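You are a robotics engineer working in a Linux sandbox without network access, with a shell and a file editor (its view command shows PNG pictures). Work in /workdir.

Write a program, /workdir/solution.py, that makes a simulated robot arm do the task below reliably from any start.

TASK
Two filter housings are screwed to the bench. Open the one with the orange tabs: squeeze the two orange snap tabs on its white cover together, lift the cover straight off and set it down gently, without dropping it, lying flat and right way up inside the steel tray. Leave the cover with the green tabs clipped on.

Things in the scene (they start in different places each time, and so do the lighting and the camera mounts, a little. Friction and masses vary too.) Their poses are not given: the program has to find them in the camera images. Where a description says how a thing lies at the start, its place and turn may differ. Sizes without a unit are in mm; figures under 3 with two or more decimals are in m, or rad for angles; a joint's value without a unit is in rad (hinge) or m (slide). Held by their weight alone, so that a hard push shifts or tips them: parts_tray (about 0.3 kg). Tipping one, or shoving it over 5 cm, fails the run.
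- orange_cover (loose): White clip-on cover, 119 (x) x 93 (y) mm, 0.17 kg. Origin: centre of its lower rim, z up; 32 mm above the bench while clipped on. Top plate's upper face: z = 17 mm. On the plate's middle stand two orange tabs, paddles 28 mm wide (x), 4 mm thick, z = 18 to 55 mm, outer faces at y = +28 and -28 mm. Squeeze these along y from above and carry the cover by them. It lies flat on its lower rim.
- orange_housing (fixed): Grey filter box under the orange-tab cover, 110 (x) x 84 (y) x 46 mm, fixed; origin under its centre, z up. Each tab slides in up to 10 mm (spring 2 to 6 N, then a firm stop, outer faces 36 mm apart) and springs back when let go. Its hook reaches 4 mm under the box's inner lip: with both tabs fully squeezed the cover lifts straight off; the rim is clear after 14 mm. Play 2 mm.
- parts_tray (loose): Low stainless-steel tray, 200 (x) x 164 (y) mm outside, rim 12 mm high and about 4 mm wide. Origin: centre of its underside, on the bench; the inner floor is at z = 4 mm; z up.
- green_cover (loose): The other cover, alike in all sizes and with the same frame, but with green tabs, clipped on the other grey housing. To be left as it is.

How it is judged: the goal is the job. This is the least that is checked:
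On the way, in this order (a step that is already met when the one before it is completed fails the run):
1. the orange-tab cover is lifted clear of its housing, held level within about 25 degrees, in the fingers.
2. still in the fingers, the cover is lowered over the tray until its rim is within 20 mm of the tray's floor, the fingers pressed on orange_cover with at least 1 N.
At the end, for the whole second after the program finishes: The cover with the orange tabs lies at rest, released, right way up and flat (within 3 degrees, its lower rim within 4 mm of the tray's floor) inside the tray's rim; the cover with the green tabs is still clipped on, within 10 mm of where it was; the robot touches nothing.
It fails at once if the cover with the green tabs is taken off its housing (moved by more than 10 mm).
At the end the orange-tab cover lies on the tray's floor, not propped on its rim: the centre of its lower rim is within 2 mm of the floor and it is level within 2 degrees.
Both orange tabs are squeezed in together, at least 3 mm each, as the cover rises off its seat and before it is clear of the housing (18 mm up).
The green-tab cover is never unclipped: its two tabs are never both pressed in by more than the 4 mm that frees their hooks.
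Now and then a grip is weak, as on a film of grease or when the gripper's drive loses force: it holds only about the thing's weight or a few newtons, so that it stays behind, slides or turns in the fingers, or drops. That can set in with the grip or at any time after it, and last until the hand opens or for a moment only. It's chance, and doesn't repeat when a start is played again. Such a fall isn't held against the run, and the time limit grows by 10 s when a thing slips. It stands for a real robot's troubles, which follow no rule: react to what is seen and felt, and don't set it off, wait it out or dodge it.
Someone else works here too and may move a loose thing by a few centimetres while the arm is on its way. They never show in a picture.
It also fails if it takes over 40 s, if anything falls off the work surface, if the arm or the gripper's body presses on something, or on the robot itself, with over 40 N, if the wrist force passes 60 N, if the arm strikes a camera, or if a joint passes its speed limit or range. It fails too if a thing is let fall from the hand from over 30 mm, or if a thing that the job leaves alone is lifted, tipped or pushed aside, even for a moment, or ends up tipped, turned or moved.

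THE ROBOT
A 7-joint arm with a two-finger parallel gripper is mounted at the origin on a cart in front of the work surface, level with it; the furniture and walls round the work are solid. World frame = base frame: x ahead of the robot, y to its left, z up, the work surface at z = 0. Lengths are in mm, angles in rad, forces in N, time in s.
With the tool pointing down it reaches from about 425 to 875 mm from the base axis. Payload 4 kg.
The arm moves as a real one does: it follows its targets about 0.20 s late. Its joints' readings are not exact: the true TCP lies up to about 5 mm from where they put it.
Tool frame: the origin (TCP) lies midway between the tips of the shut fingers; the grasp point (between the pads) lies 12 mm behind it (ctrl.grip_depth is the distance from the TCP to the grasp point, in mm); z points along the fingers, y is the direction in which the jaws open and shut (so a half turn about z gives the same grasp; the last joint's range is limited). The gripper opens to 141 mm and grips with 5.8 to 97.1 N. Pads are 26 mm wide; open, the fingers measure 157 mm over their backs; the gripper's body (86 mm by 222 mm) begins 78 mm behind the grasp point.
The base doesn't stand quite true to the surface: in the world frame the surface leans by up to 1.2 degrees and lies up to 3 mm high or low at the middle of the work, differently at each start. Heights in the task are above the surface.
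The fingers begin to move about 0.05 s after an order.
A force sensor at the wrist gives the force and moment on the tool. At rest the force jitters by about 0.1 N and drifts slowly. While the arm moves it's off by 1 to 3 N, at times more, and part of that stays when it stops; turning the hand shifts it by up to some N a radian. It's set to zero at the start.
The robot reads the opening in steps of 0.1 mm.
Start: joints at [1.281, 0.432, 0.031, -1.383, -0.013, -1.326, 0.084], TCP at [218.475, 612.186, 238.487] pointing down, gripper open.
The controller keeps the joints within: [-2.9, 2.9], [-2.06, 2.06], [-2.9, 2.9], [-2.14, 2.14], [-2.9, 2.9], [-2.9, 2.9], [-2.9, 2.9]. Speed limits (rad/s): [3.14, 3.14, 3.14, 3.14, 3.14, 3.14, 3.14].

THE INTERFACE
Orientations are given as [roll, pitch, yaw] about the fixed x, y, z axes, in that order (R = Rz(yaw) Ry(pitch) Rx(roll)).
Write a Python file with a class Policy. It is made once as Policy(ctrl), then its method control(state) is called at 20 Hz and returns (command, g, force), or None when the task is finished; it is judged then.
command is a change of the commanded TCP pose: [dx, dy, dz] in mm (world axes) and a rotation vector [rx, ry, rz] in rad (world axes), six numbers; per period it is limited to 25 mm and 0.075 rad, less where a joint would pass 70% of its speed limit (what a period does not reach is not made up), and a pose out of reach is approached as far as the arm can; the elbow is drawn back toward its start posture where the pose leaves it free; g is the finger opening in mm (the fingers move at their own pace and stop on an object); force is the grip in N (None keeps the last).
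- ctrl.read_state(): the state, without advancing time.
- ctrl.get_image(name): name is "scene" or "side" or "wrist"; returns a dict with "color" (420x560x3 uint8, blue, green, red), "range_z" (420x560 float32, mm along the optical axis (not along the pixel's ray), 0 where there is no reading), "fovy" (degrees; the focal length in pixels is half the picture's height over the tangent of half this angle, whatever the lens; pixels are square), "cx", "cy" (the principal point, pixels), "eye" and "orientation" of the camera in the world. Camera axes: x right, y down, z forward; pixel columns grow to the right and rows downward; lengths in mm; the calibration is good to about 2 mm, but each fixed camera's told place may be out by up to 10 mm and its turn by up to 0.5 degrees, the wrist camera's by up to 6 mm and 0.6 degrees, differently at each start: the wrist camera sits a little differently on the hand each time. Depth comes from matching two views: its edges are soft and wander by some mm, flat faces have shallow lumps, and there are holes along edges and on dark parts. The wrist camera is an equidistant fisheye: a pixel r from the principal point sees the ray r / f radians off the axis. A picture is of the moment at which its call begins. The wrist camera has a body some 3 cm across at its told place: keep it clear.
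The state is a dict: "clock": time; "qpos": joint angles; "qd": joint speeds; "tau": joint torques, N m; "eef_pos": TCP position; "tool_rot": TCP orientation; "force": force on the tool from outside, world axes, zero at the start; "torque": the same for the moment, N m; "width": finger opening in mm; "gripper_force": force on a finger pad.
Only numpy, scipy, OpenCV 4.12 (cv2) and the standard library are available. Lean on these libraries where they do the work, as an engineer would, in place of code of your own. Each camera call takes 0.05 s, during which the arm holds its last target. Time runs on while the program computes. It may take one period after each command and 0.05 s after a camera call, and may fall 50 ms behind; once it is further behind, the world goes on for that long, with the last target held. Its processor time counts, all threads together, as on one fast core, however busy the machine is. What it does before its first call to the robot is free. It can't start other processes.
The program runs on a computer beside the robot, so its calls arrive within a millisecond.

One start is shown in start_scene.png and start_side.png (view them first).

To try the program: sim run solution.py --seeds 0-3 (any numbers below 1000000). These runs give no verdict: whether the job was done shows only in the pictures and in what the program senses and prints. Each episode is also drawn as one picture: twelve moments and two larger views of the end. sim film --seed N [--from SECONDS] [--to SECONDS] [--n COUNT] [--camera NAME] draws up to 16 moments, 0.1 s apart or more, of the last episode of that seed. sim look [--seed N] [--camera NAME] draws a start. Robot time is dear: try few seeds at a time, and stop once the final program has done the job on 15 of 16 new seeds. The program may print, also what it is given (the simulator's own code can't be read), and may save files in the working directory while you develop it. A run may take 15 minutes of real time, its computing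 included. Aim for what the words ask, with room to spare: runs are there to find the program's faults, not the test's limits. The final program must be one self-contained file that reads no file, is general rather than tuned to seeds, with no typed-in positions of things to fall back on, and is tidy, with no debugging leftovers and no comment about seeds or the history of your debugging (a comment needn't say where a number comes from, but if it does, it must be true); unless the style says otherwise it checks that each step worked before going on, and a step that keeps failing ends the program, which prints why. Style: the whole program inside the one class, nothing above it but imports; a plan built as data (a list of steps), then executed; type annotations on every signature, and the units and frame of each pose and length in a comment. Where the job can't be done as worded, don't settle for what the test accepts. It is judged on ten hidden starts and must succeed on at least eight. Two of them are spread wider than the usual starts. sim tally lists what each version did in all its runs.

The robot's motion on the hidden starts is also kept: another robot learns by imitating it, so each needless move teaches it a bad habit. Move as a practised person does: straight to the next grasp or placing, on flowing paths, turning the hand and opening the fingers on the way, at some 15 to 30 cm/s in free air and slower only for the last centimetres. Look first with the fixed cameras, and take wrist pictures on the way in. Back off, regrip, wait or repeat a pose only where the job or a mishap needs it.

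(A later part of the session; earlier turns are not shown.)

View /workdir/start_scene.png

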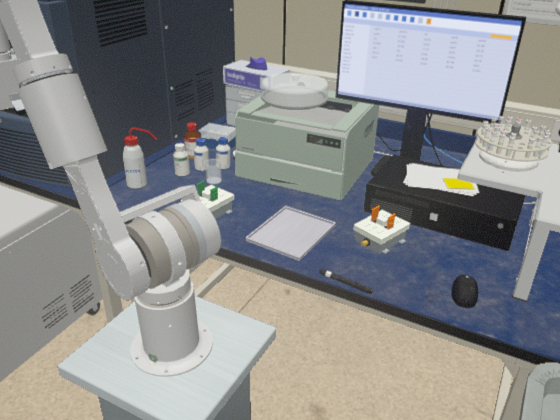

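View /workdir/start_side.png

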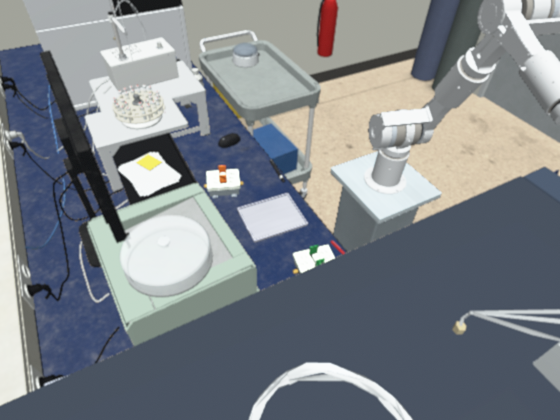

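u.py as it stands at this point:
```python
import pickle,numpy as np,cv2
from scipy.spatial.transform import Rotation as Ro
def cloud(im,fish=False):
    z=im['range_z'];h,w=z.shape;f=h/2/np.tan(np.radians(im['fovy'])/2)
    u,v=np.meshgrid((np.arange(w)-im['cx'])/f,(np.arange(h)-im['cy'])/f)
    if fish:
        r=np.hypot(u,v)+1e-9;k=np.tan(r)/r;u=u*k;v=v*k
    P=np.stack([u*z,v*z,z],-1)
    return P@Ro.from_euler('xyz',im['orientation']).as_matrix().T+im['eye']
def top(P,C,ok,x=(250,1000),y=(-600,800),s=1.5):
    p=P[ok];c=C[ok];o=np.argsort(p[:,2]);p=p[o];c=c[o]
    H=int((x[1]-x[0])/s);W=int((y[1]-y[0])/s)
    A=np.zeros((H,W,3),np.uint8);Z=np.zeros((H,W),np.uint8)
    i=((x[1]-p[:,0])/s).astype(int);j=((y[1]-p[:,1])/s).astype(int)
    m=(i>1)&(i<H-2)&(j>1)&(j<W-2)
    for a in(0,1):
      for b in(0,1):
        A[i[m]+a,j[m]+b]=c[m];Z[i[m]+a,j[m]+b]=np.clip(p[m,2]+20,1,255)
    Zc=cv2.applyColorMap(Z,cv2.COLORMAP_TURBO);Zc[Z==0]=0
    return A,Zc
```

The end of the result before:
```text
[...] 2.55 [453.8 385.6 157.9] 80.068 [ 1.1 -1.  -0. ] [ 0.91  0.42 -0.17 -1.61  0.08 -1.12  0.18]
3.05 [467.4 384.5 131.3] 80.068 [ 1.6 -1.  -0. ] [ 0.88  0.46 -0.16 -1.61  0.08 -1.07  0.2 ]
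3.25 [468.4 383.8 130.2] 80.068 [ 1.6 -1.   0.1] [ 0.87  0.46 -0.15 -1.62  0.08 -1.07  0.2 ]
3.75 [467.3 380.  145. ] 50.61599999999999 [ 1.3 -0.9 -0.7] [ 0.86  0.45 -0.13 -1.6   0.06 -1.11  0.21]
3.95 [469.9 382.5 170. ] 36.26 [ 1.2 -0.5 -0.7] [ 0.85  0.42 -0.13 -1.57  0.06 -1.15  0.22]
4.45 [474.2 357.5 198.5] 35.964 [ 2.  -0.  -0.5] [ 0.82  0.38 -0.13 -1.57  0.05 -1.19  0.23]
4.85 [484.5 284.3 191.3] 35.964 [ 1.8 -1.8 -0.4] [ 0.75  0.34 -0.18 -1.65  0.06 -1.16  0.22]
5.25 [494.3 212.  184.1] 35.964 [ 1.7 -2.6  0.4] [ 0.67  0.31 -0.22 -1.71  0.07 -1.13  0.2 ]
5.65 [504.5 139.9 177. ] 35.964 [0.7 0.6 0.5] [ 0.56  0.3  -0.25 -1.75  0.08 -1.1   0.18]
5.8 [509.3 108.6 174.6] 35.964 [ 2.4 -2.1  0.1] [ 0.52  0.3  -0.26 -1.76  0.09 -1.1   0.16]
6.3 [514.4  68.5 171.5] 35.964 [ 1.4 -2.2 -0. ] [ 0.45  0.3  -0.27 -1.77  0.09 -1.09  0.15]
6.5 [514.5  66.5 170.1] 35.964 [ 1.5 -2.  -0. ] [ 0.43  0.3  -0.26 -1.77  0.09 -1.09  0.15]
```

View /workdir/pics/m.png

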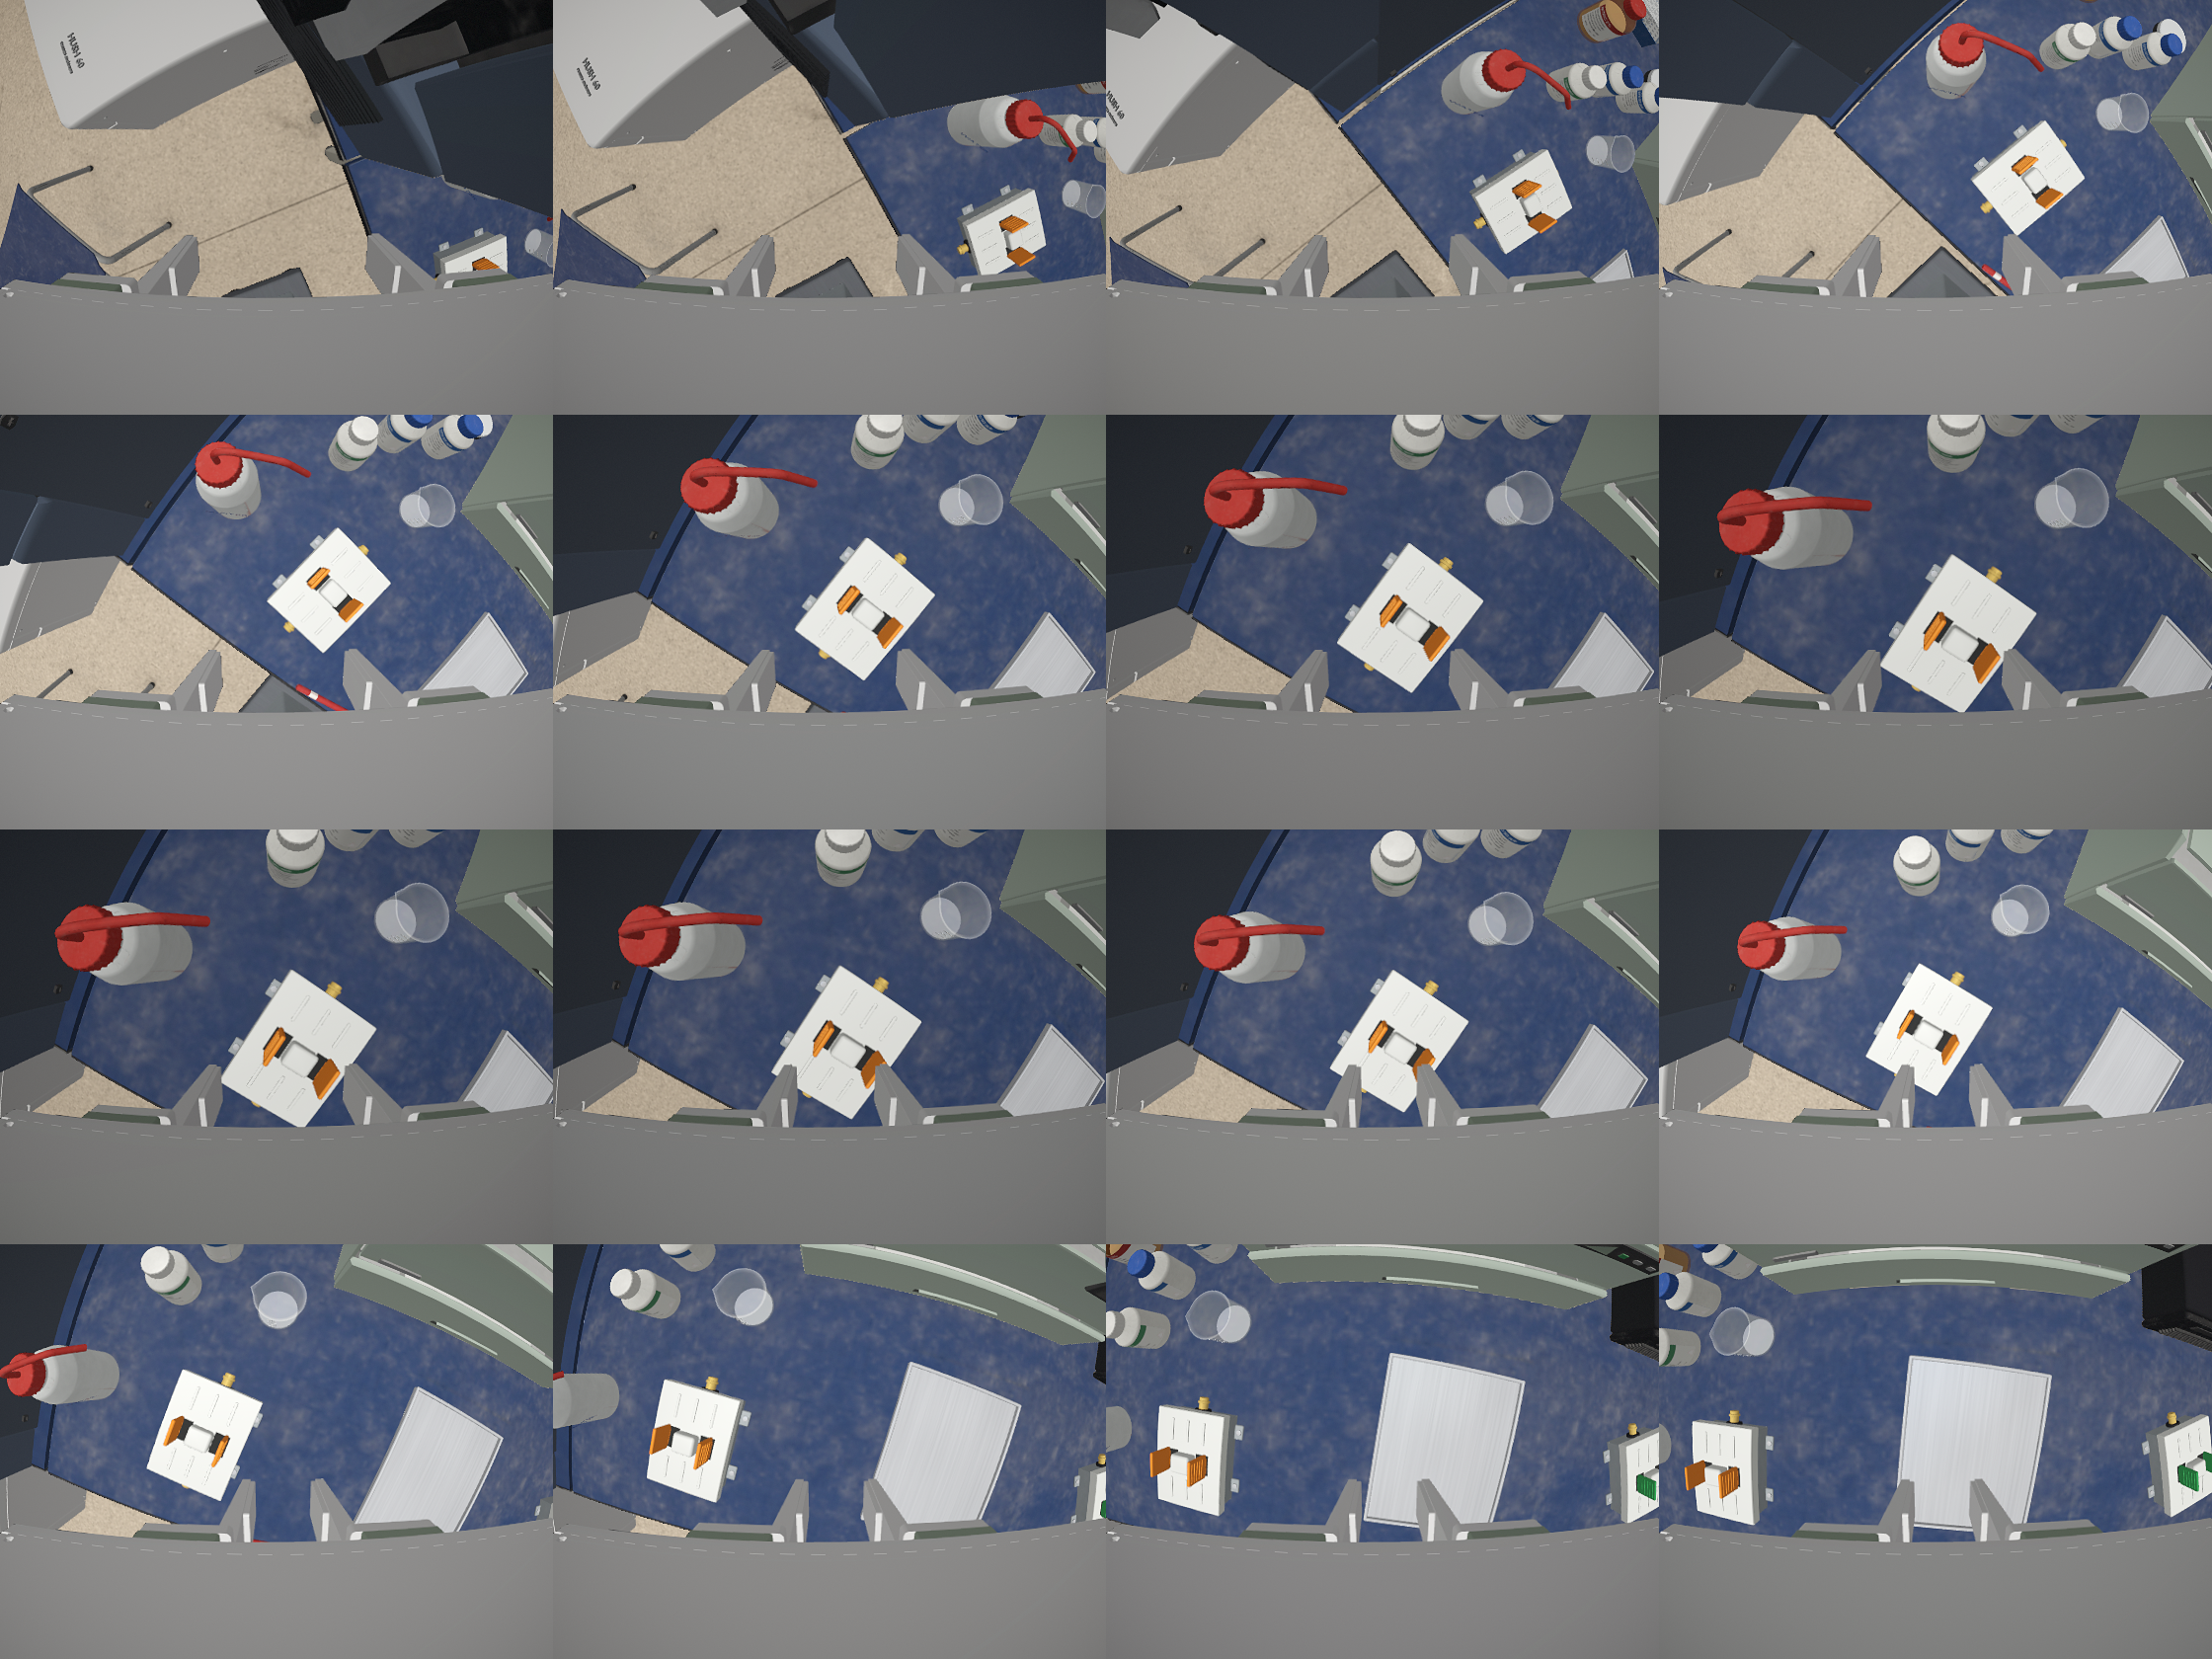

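```bash
cd /workdir; python3 -c "
from u import *
L,S=pickle.load(open('d/ex.pk','rb'))
for s in S[:8]+S[40:72]:print(round(s['clock'],2),s['eef_pos'].round(1),s['tool_rot'].round(3),round(s['width'],1),s['force'].round(1))
o=[]
for k in (8,15):
  im=L[k]['wrist'];P=cloud(im,True);ok=im['range_z']>0
  Z=cv2.applyColorMap(np.clip((P[...,2]+10)*(1.5 if k==8 else 8),0,255).astype('u1'),cv2.COLORMAP_TURBO);Z[~ok]=0
  o.append(cv2.resize(np.hstack([im['color'][80:330,150:450],Z[80:330,150:450]]),None,fx=3,fy=3,interpolation=0))
cv2.imwrite('pics/m.png',np.vstack(o))
im=L[3]['wrist'];P=cloud(im,True);ok=im['range_z']>0
c=im['color'].astype(int);red=(c[...,2]>2*c[...,1])&(c[...,2]>100)&ok;p=P[red];p=p[(p[:,0]<600)&(p[:,1]>400)];print(p.min(0),p.max(0))
cv2.imwrite('pics/m2.png',np.vstack([np.hstack(top(cloud(L[k]['wrist'],True),L[k]['wrist']['color'],L[k]['wrist']['range_z']>0,x=(100,800),y=(0,900),s=1.3)) for k in(1,3)]))
"
```

View /workdir/pics/m.png

View /workdir/pics/m2.png

```text
0.0 [213.8 614.8 238.1] [-3.137e+00 -2.000e-03  1.232e+00] 140.5 [0. 0. 0.]
0.05 [213.7 614.9 238.1] [-3.137e+00 -2.000e-03  1.232e+00] 140.5 [0.1 0.  0. ]
0.1 [213.7 614.8 238.4] [-3.136e+00 -2.000e-03  1.232e+00] 137.5 [-1.4  0.5 -0.9]
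0.15 [215.7 613.5 239.6] [-3.137 -0.005  1.228] 131.7 [-1.5  2.2  0.5]
0.2 [220.4 609.2 240.3] [-3.138 -0.005  1.218] 125.1 [-1.6  1.9  0.5]
0.25 [226.7 602.8 240.3] [-3.139 -0.004  1.202] 118.3 [-0.   0.9 -0. ]
0.3 [233.5 595.4 240.2] [-3.141 -0.004  1.184] 111.1 [-0.4  0.5  0.4]
0.4 [247.3 580.1 240. ] [ 3.141e+00 -1.000e-03  1.148e+00] 96.9 [-0.5 -0.3  0.7]
2.35 [439.2 390.  182.8] [-3.141e+00 -1.000e-03  5.920e-01] 80.1 [ 1.4 -0.7 -0.2]
2.4 [442.5 389.7 176.1] [-3.141e+00 -1.000e-03  5.810e-01] 80.1 [ 1.3 -0.8 -0.5]
2.5 [450.  387.4 163.1] [3.141 0.    0.557] 80.1 [ 1.2 -0.8 -1.2]
2.55 [453.8 385.6 157.9] [3.141 0.    0.546] 80.1 [ 1.1 -1.  -0. ]
2.75 [465.9 380.1 141.3] [3.14  0.    0.509] 80.1 [ 3.  -1.7 -1. ]
2.8 [466.8 380.2 139.3] [3.14  0.    0.506] 80.1 [ 1.6 -1.1  0.4]
2.85 [467.5 381.2 136.7] [3.141 0.    0.503] 80.1 [ 1.5 -1.2 -0.1]
2.9 [468.  382.2 134.4] [ 3.141 -0.     0.502] 80.1 [ 1.9 -0.9 -0.3]
2.95 [468.1 383.  132.9] [-3.141 -0.     0.501] 80.1 [ 1.7 -0.7 -0.2]
3.0 [467.8 383.7 131.9] [-3.141 -0.     0.5  ] 80.1 [ 1.4 -1.3 -0.1]
3.05 [467.4 384.5 131.3] [-3.14  0.    0.5 ] 80.1 [ 1.6 -1.  -0. ]
3.15 [467.4 385.  130.7] [-3.14  0.    0.5 ] 80.1 [ 1.6 -0.6 -0.5]
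3.2 [468.  384.3 130.5] [-3.14   0.     0.499] 80.1 [ 1.5 -1.2  0. ]
3.25 [468.4 383.8 130.2] [-3.141  0.     0.499] 80.1 [ 1.6 -1.   0.1]
3.45 [469.2 382.6 129.4] [3.141e+00 2.000e-03 4.970e-01] 80.1 [ 1.3 -0.8  0. ]
3.5 [469.3 382.5 129.3] [3.141e+00 2.000e-03 4.970e-01] 80.1 [ 1.3 -0.7 -0.1]
3.55 [469.5 382.4 129.3] [3.141e+00 2.000e-03 4.960e-01] 77.0 [ 1.7 -0.7 -0.3]
3.6 [468.7 381.6 130. ] [3.14  0.004 0.496] 71.2 [ 1.3 -0.4 -2. ]
3.65 [467.2 380.2 133. ] [3.139 0.009 0.496] 64.7 [ 0.8 -1.1 -1.9]
3.7 [466.5 379.4 138.4] [3.139 0.012 0.496] 57.7 [-0.2 -2.3  0. ]
3.75 [467.3 380.  145. ] [3.139 0.009 0.496] 50.6 [ 1.3 -0.9 -0.7]
3.85 [469.7 382.2 159. ] [3.141 0.    0.496] 38.6 [ 1.9 -0.9  1. ]
3.9 [470.3 382.7 164.7] [-3.141e+00 -2.000e-03  4.960e-01] 37.0 [ 2.  -0.8 -0.5]
3.95 [469.9 382.5 170. ] [-3.141 -0.     0.496] 36.3 [ 1.2 -0.5 -0.7]
4.15 [470.2 382.7 189.2] [-3.141e+00 -2.000e-03  4.960e-01] 36.0 [ 1.6 -0.9  0.4]
4.2 [469.8 382.5 191.3] [-3.141 -0.     0.496] 36.0 [ 1.6 -1.  -0.2]
4.25 [469.5 381.9 193.7] [-3.141 -0.     0.495] 36.0 [1.2 0.4 0.4]
4.3 [470.  379.5 196.1] [-3.14e+00 -1.00e-03  4.91e-01] 36.0 [ 0.9 -0.4  0.2]
4.35 [471.6 375.5 198.3] [-3.139 -0.004  0.484] 36.0 [0.6 0.4 1.3]
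4.4 [472.4 367.5 198.8] [-3.14e+00 -3.00e-03  4.73e-01] 36.0 [0.1 0.6 0.6]
4.45 [474.2 357.5 198.5] [ 3.141e+00 -2.000e-03  4.580e-01] 36.0 [ 2.  -0.  -0.5]
4.55 [477.2 336.9 196.9] [ 3.14  -0.     0.425] 36.0 [ 2.2 -0.4 -0.7]
[476.86023034 460.42283373  38.03305478] [555.35111748 566.46715304 197.02389242]
```

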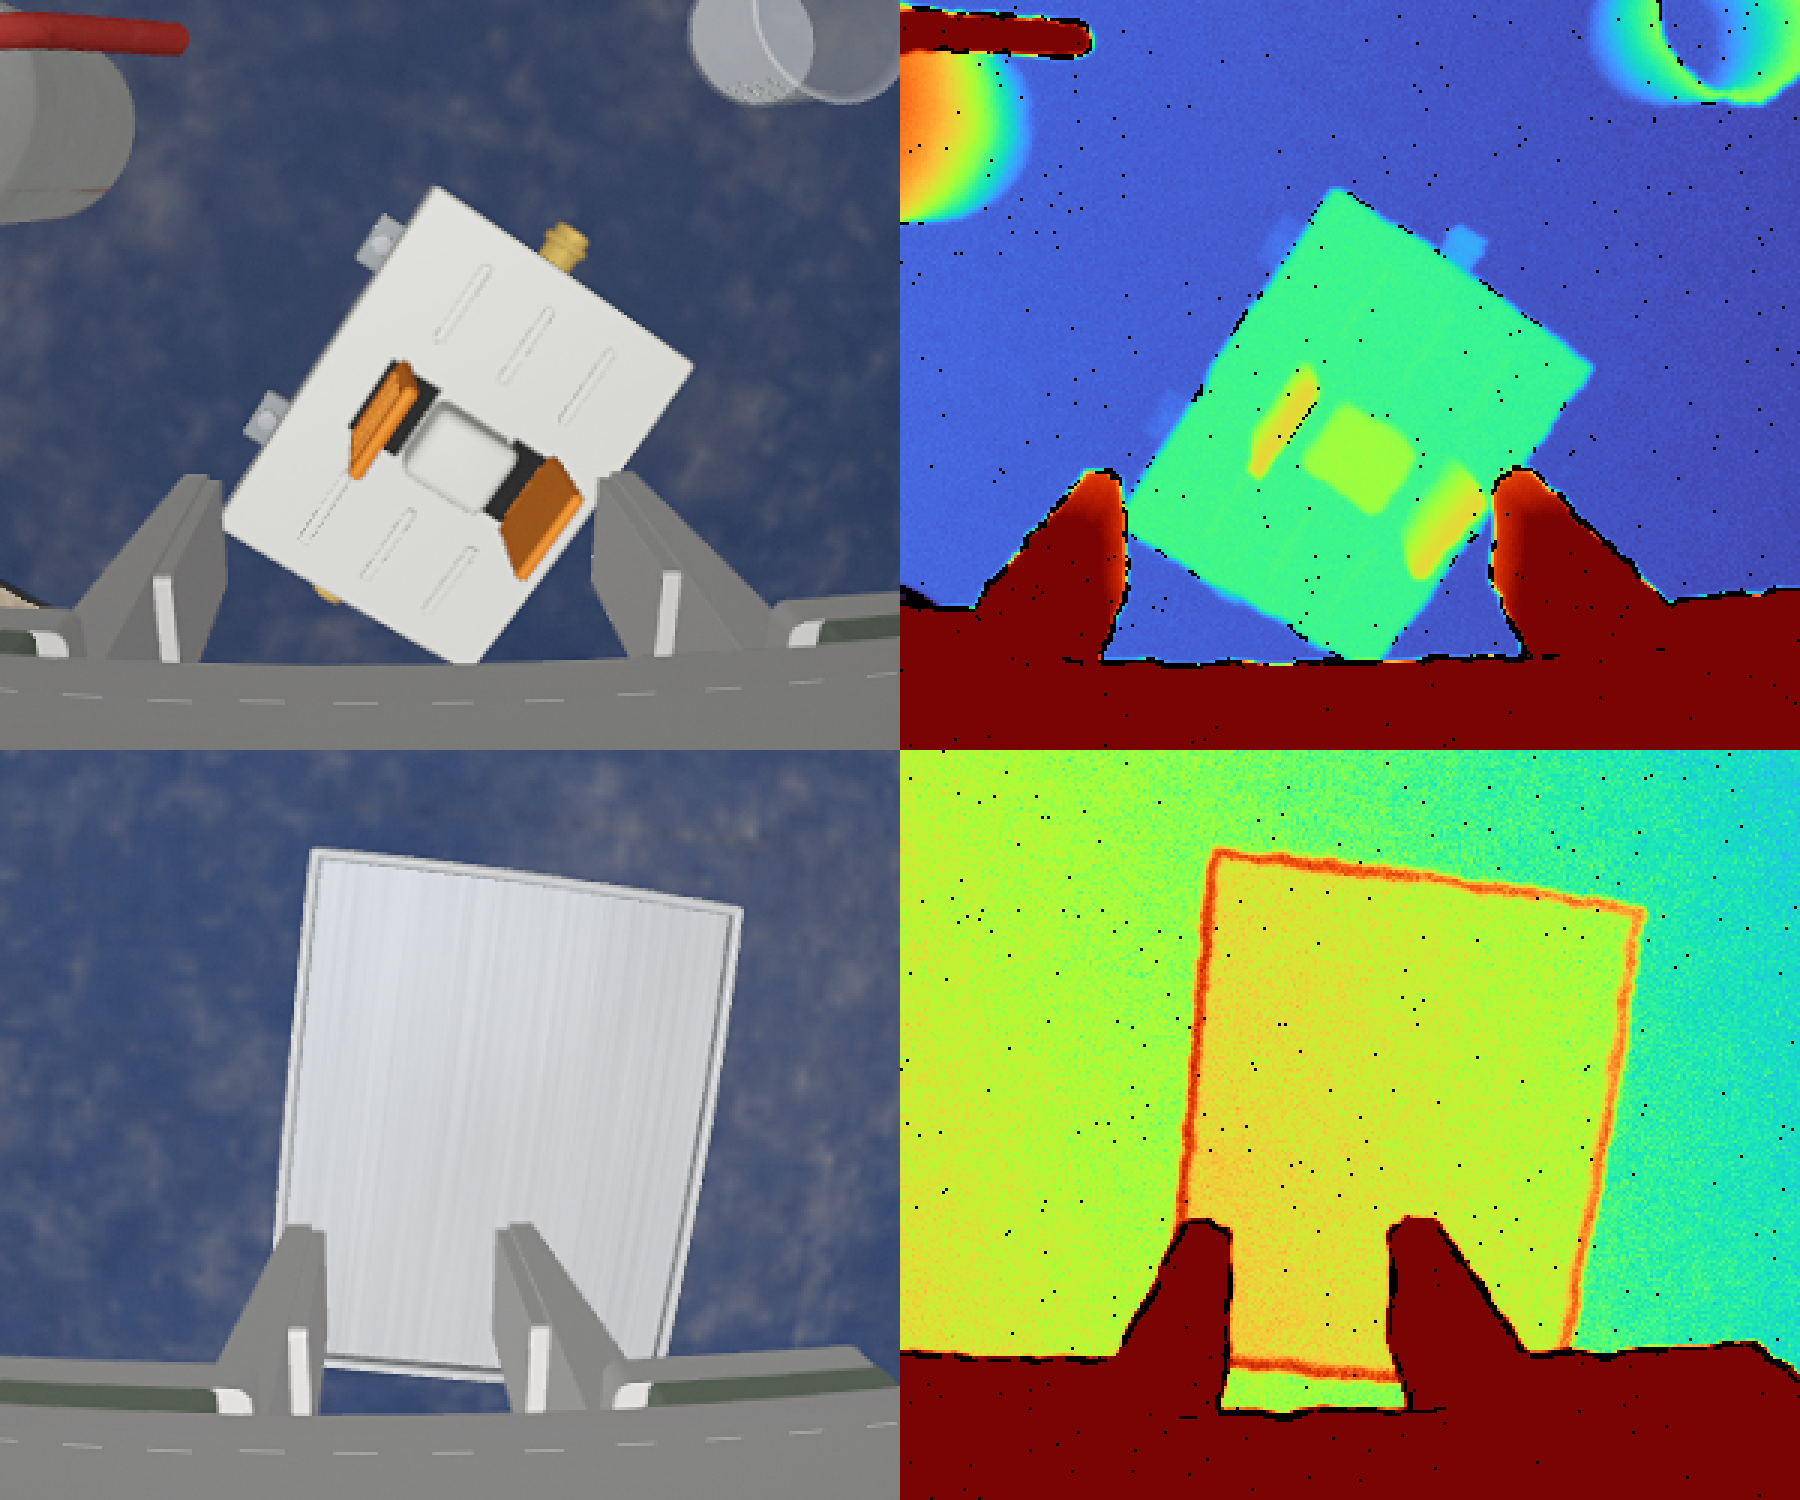

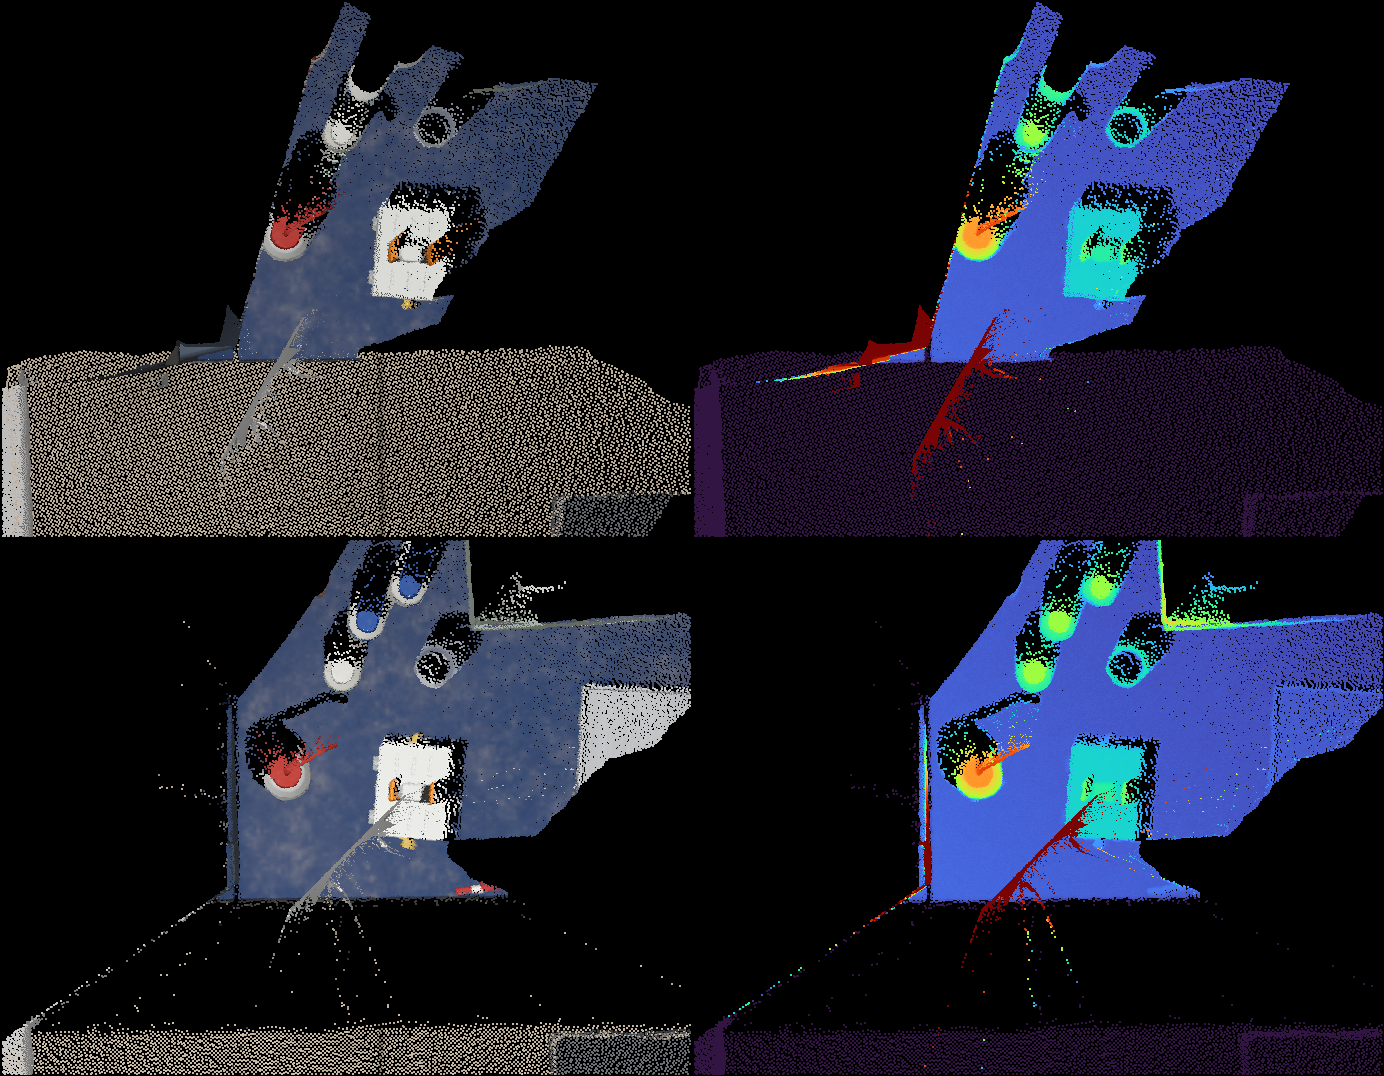

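```bash
cd /workdir; sim film --seed 0 --from 2.5 --to 6.5 --n 4 --camera scene; for s in $(seq 6 29); do sim look --seed $s; done | awk '{print $2}' > l.txt; python3 -c "
import cv2,numpy as np
im=[cv2.resize(cv2.imread(f.strip())[110:310,90:500],None,fx=1.2,fy=1.2) for f in open('l.txt')]
cv2.imwrite('pics/m.png',np.vstack([np.hstack(im[i:i+4]) for i in range(0,24,4)]))"; ls -t pics | grep film
```

View /workdir/pics/m.png

View /workdir/pics/film_7_0.png

```text
picture: /workdir/pics/part_0_0.png
film_7_0.png
```

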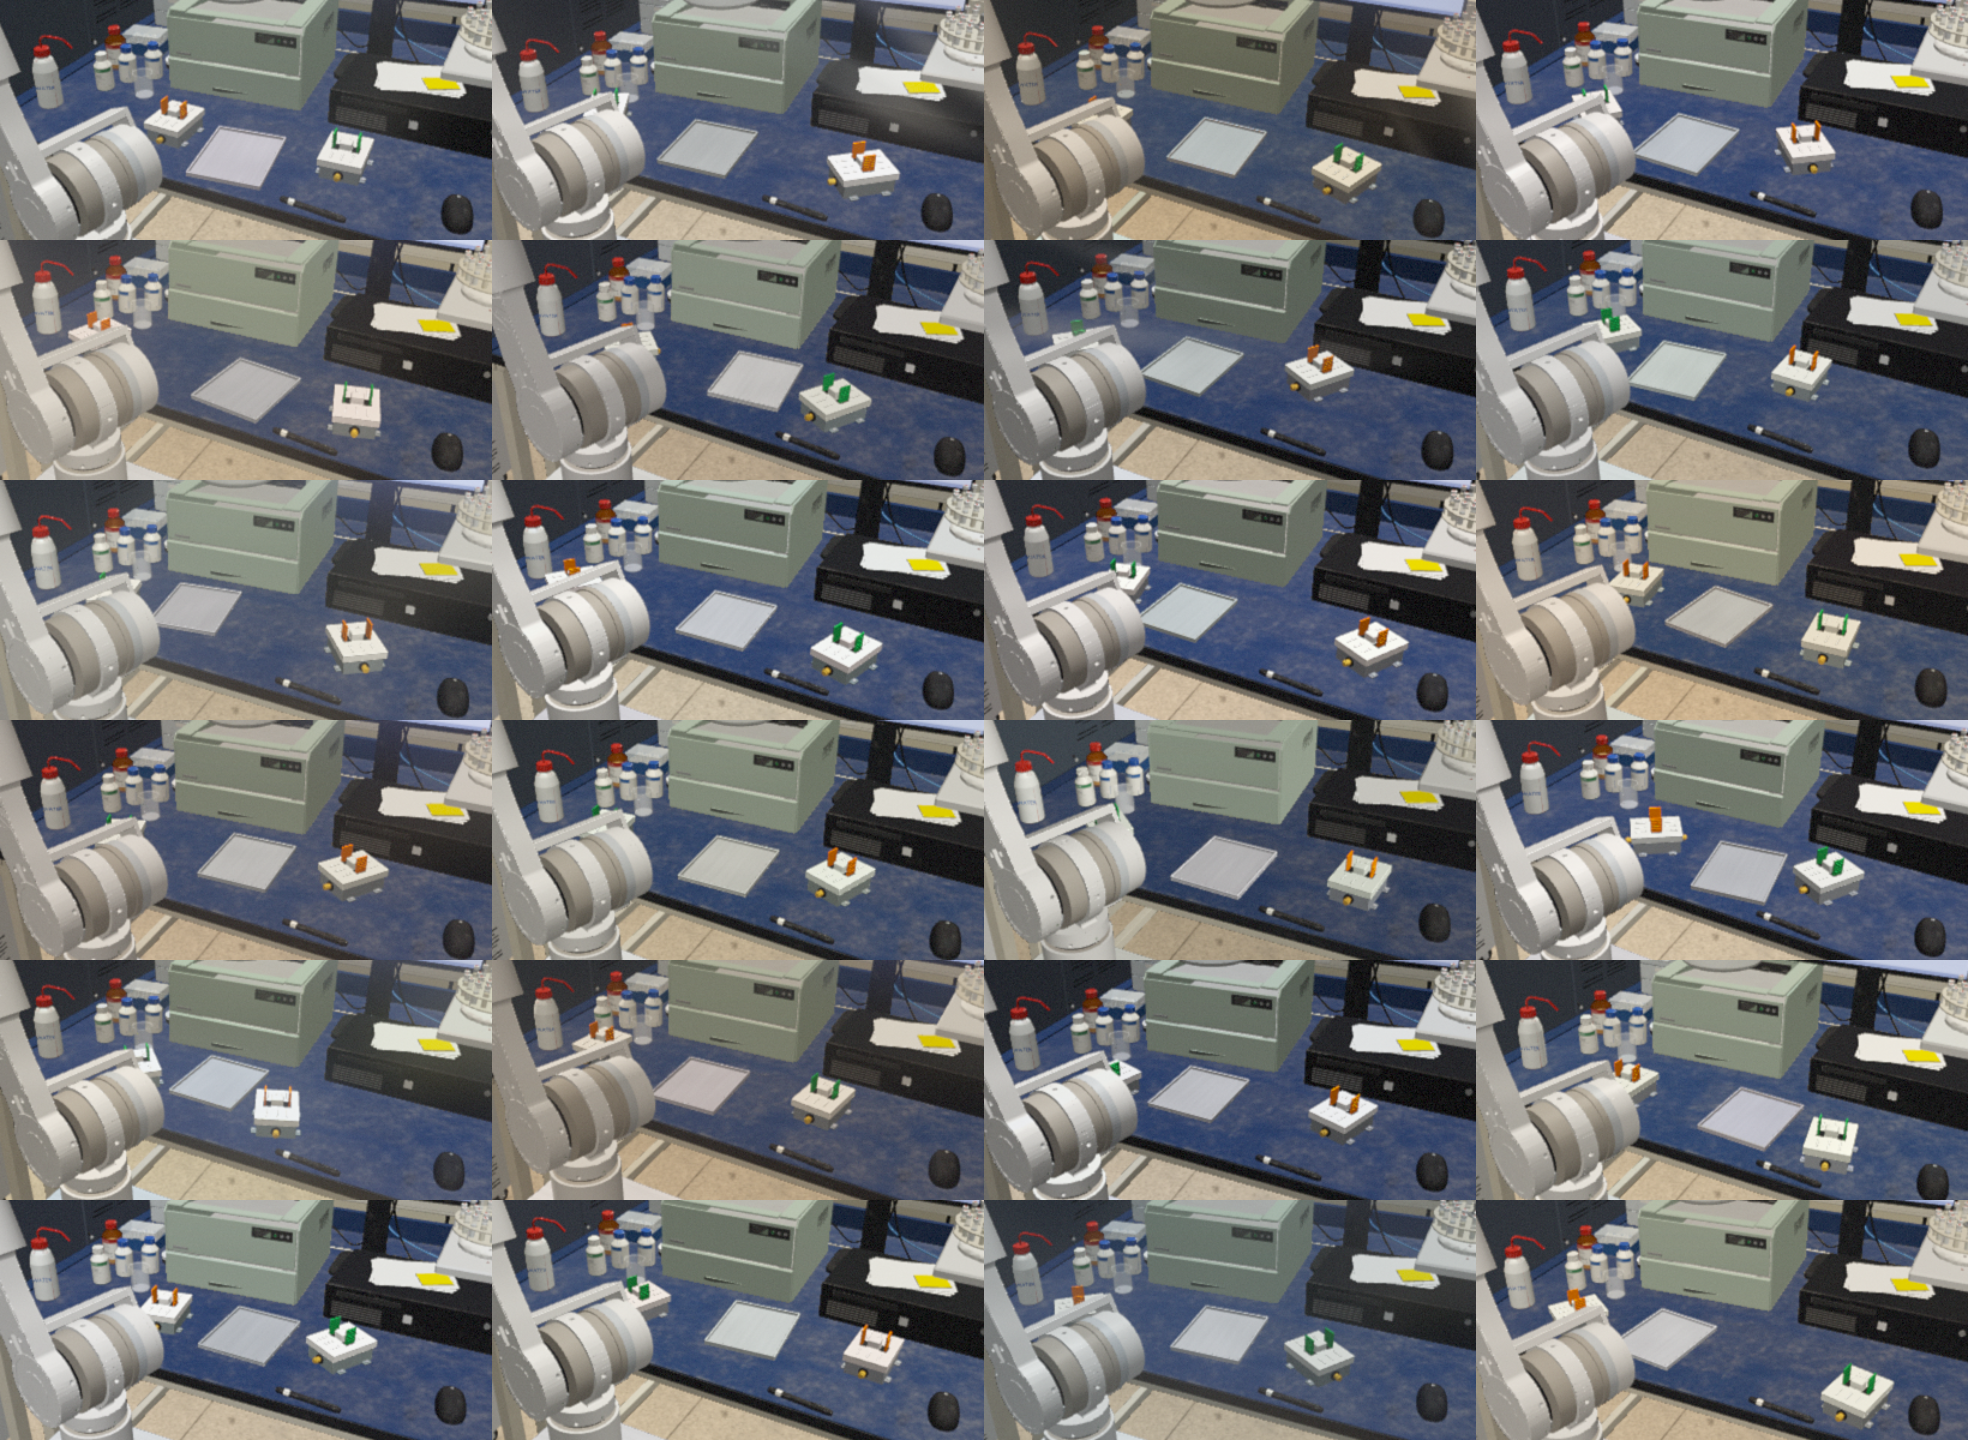

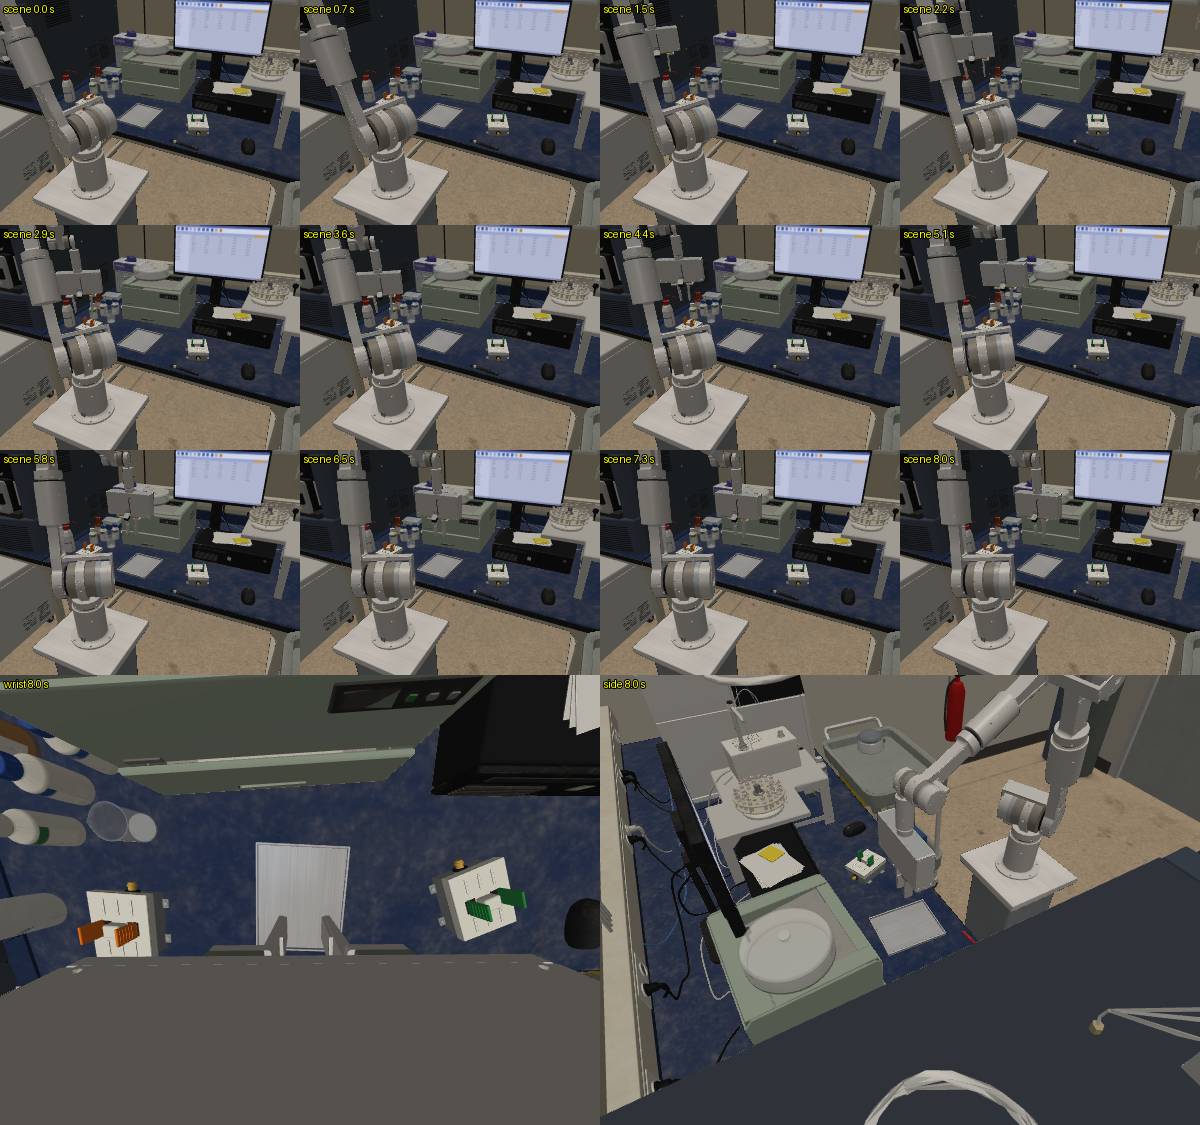

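```bash
cd /workdir; cat > a.py <<'E'
from u import *
import sys
np.set_printoptions(precision=2,suppress=True,linewidth=150)
L,S=pickle.load(open('d/ex.pk','rb'))
D=[pickle.load(open(f'd/s{n}.pk','rb')) for n in range(6)]
for d in D: print(d['st']['eef_pos'],d['st']['tool_rot'])
def tool(d):
    st=d['st'];P=cloud(d['wrist'],True);R=Ro.from_euler('xyz',st['tool_rot']).as_matrix()
    return ((P-st['eef_pos'])@R)[d['wrist']['range_z']>0]
rows=[]
for d in D[:4]+[L[8],L[17]]:
    p=tool(d);p=p[(p[:,2]<15)&(p[:,2]>-100)&(abs(p[:,0])<50)&(abs(p[:,1])<110)]
    A=np.full((460,1300,3),255,np.uint8)
    cv2.line(A,(440,0),(440,460),(0,0,255));cv2.line(A,(1090,0),(1090,460),(0,0,255));cv2.line(A,(0,400),(1300,400),(0,0,255))
    for s in(-1,1):cv2.line(A,(int(440+s*2*d['st']['width']),0),(int(440+s*2*d['st']['width']),460),(0,200,0))
    A[(p[:,2]*4+400).astype(int),(p[:,1]*4+440).astype(int)]=0
    A[(p[:,2]*4+400).astype(int),(p[:,0]*4+1090).astype(int)]=0
    rows.append(A[130:])
cv2.imwrite('pics/m.png',np.vstack(rows))
# instrument
P=np.vstack([cloud(L[k]['wrist'],True)[L[k]['wrist']['range_z']>250] for k in(0,1,2)]+[cloud(D[0]['scene'])[D[0]['scene']['range_z']>1500]])
for z0 in range(150,600,75):
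    q=P[(P[:,2]>z0)&(P[:,2]<z0+75)&(P[:,0]>280)&(P[:,0]<460)&(P[:,1]>560)&(P[:,1]<800)]
    if len(q):print(z0,[(y,round(np.percentile(q[(q[:,1]>y)&(q[:,1]<y+20),0],5))) for y in range(560,760,20) if ((q[:,1]>y)&(q[:,1]<y+20)).sum()>10])
for k,im,fish in [('scene',D[0]['scene'],0),('side',D[0]['side'],0)]+[('w',L[i]['wrist'],1) for i in(3,8,13,17)]:
    P=cloud(im,fish);c=im['color'].astype(int);m=(im['range_z']>0)&(abs(P[...,2])<25)&(c[...,0]>1.3*c[...,2])&(P[...,0]>350)&(P[...,0]<700)
    p=P[m];A=np.c_[p[:,0]-500,p[:,1],np.ones(len(p))];w=np.linalg.lstsq(A,p[:,2],rcond=None)[0]
    print(k,np.degrees(w[:2]),w[2],np.std(A@w-p[:,2]))
E
python3 a.py
```

View /workdir/pics/m.png

```text
[213.81 614.82 238.1 ] [-3.14 -0.    1.23]
[217.76 611.16 233.08] [-3.14  0.01  1.23]
[218.79 613.18 238.27] [-3.14 -0.    1.23]
[214.45 613.82 238.27] [-3.14  0.    1.23]
[214.53 613.36 238.26] [-3.14  0.    1.23]
[214.18 612.41 233.07] [-3.14  0.01  1.23]
150 [(580, 351), (600, 345), (620, 341), (640, 332), (660, 328), (680, 323), (700, 319), (720, 316), (740, 314)]
225 []
scene [-0.24  1.06] 7.999282857192552 2.7447053484503674
side [-0.27  0.82] -1.2853479781974915 3.9213981213323015
w [-0.73  0.76] 1.3739119443213628 2.1613488556151013
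w [-0.76  0.94] 0.9674284704382428 1.5380396314462086
w [-0.58  1.13] 1.906041210199587 1.2884988722864485
w [-0.46  1.26] 3.188028429651091 1.2764714955344192
```

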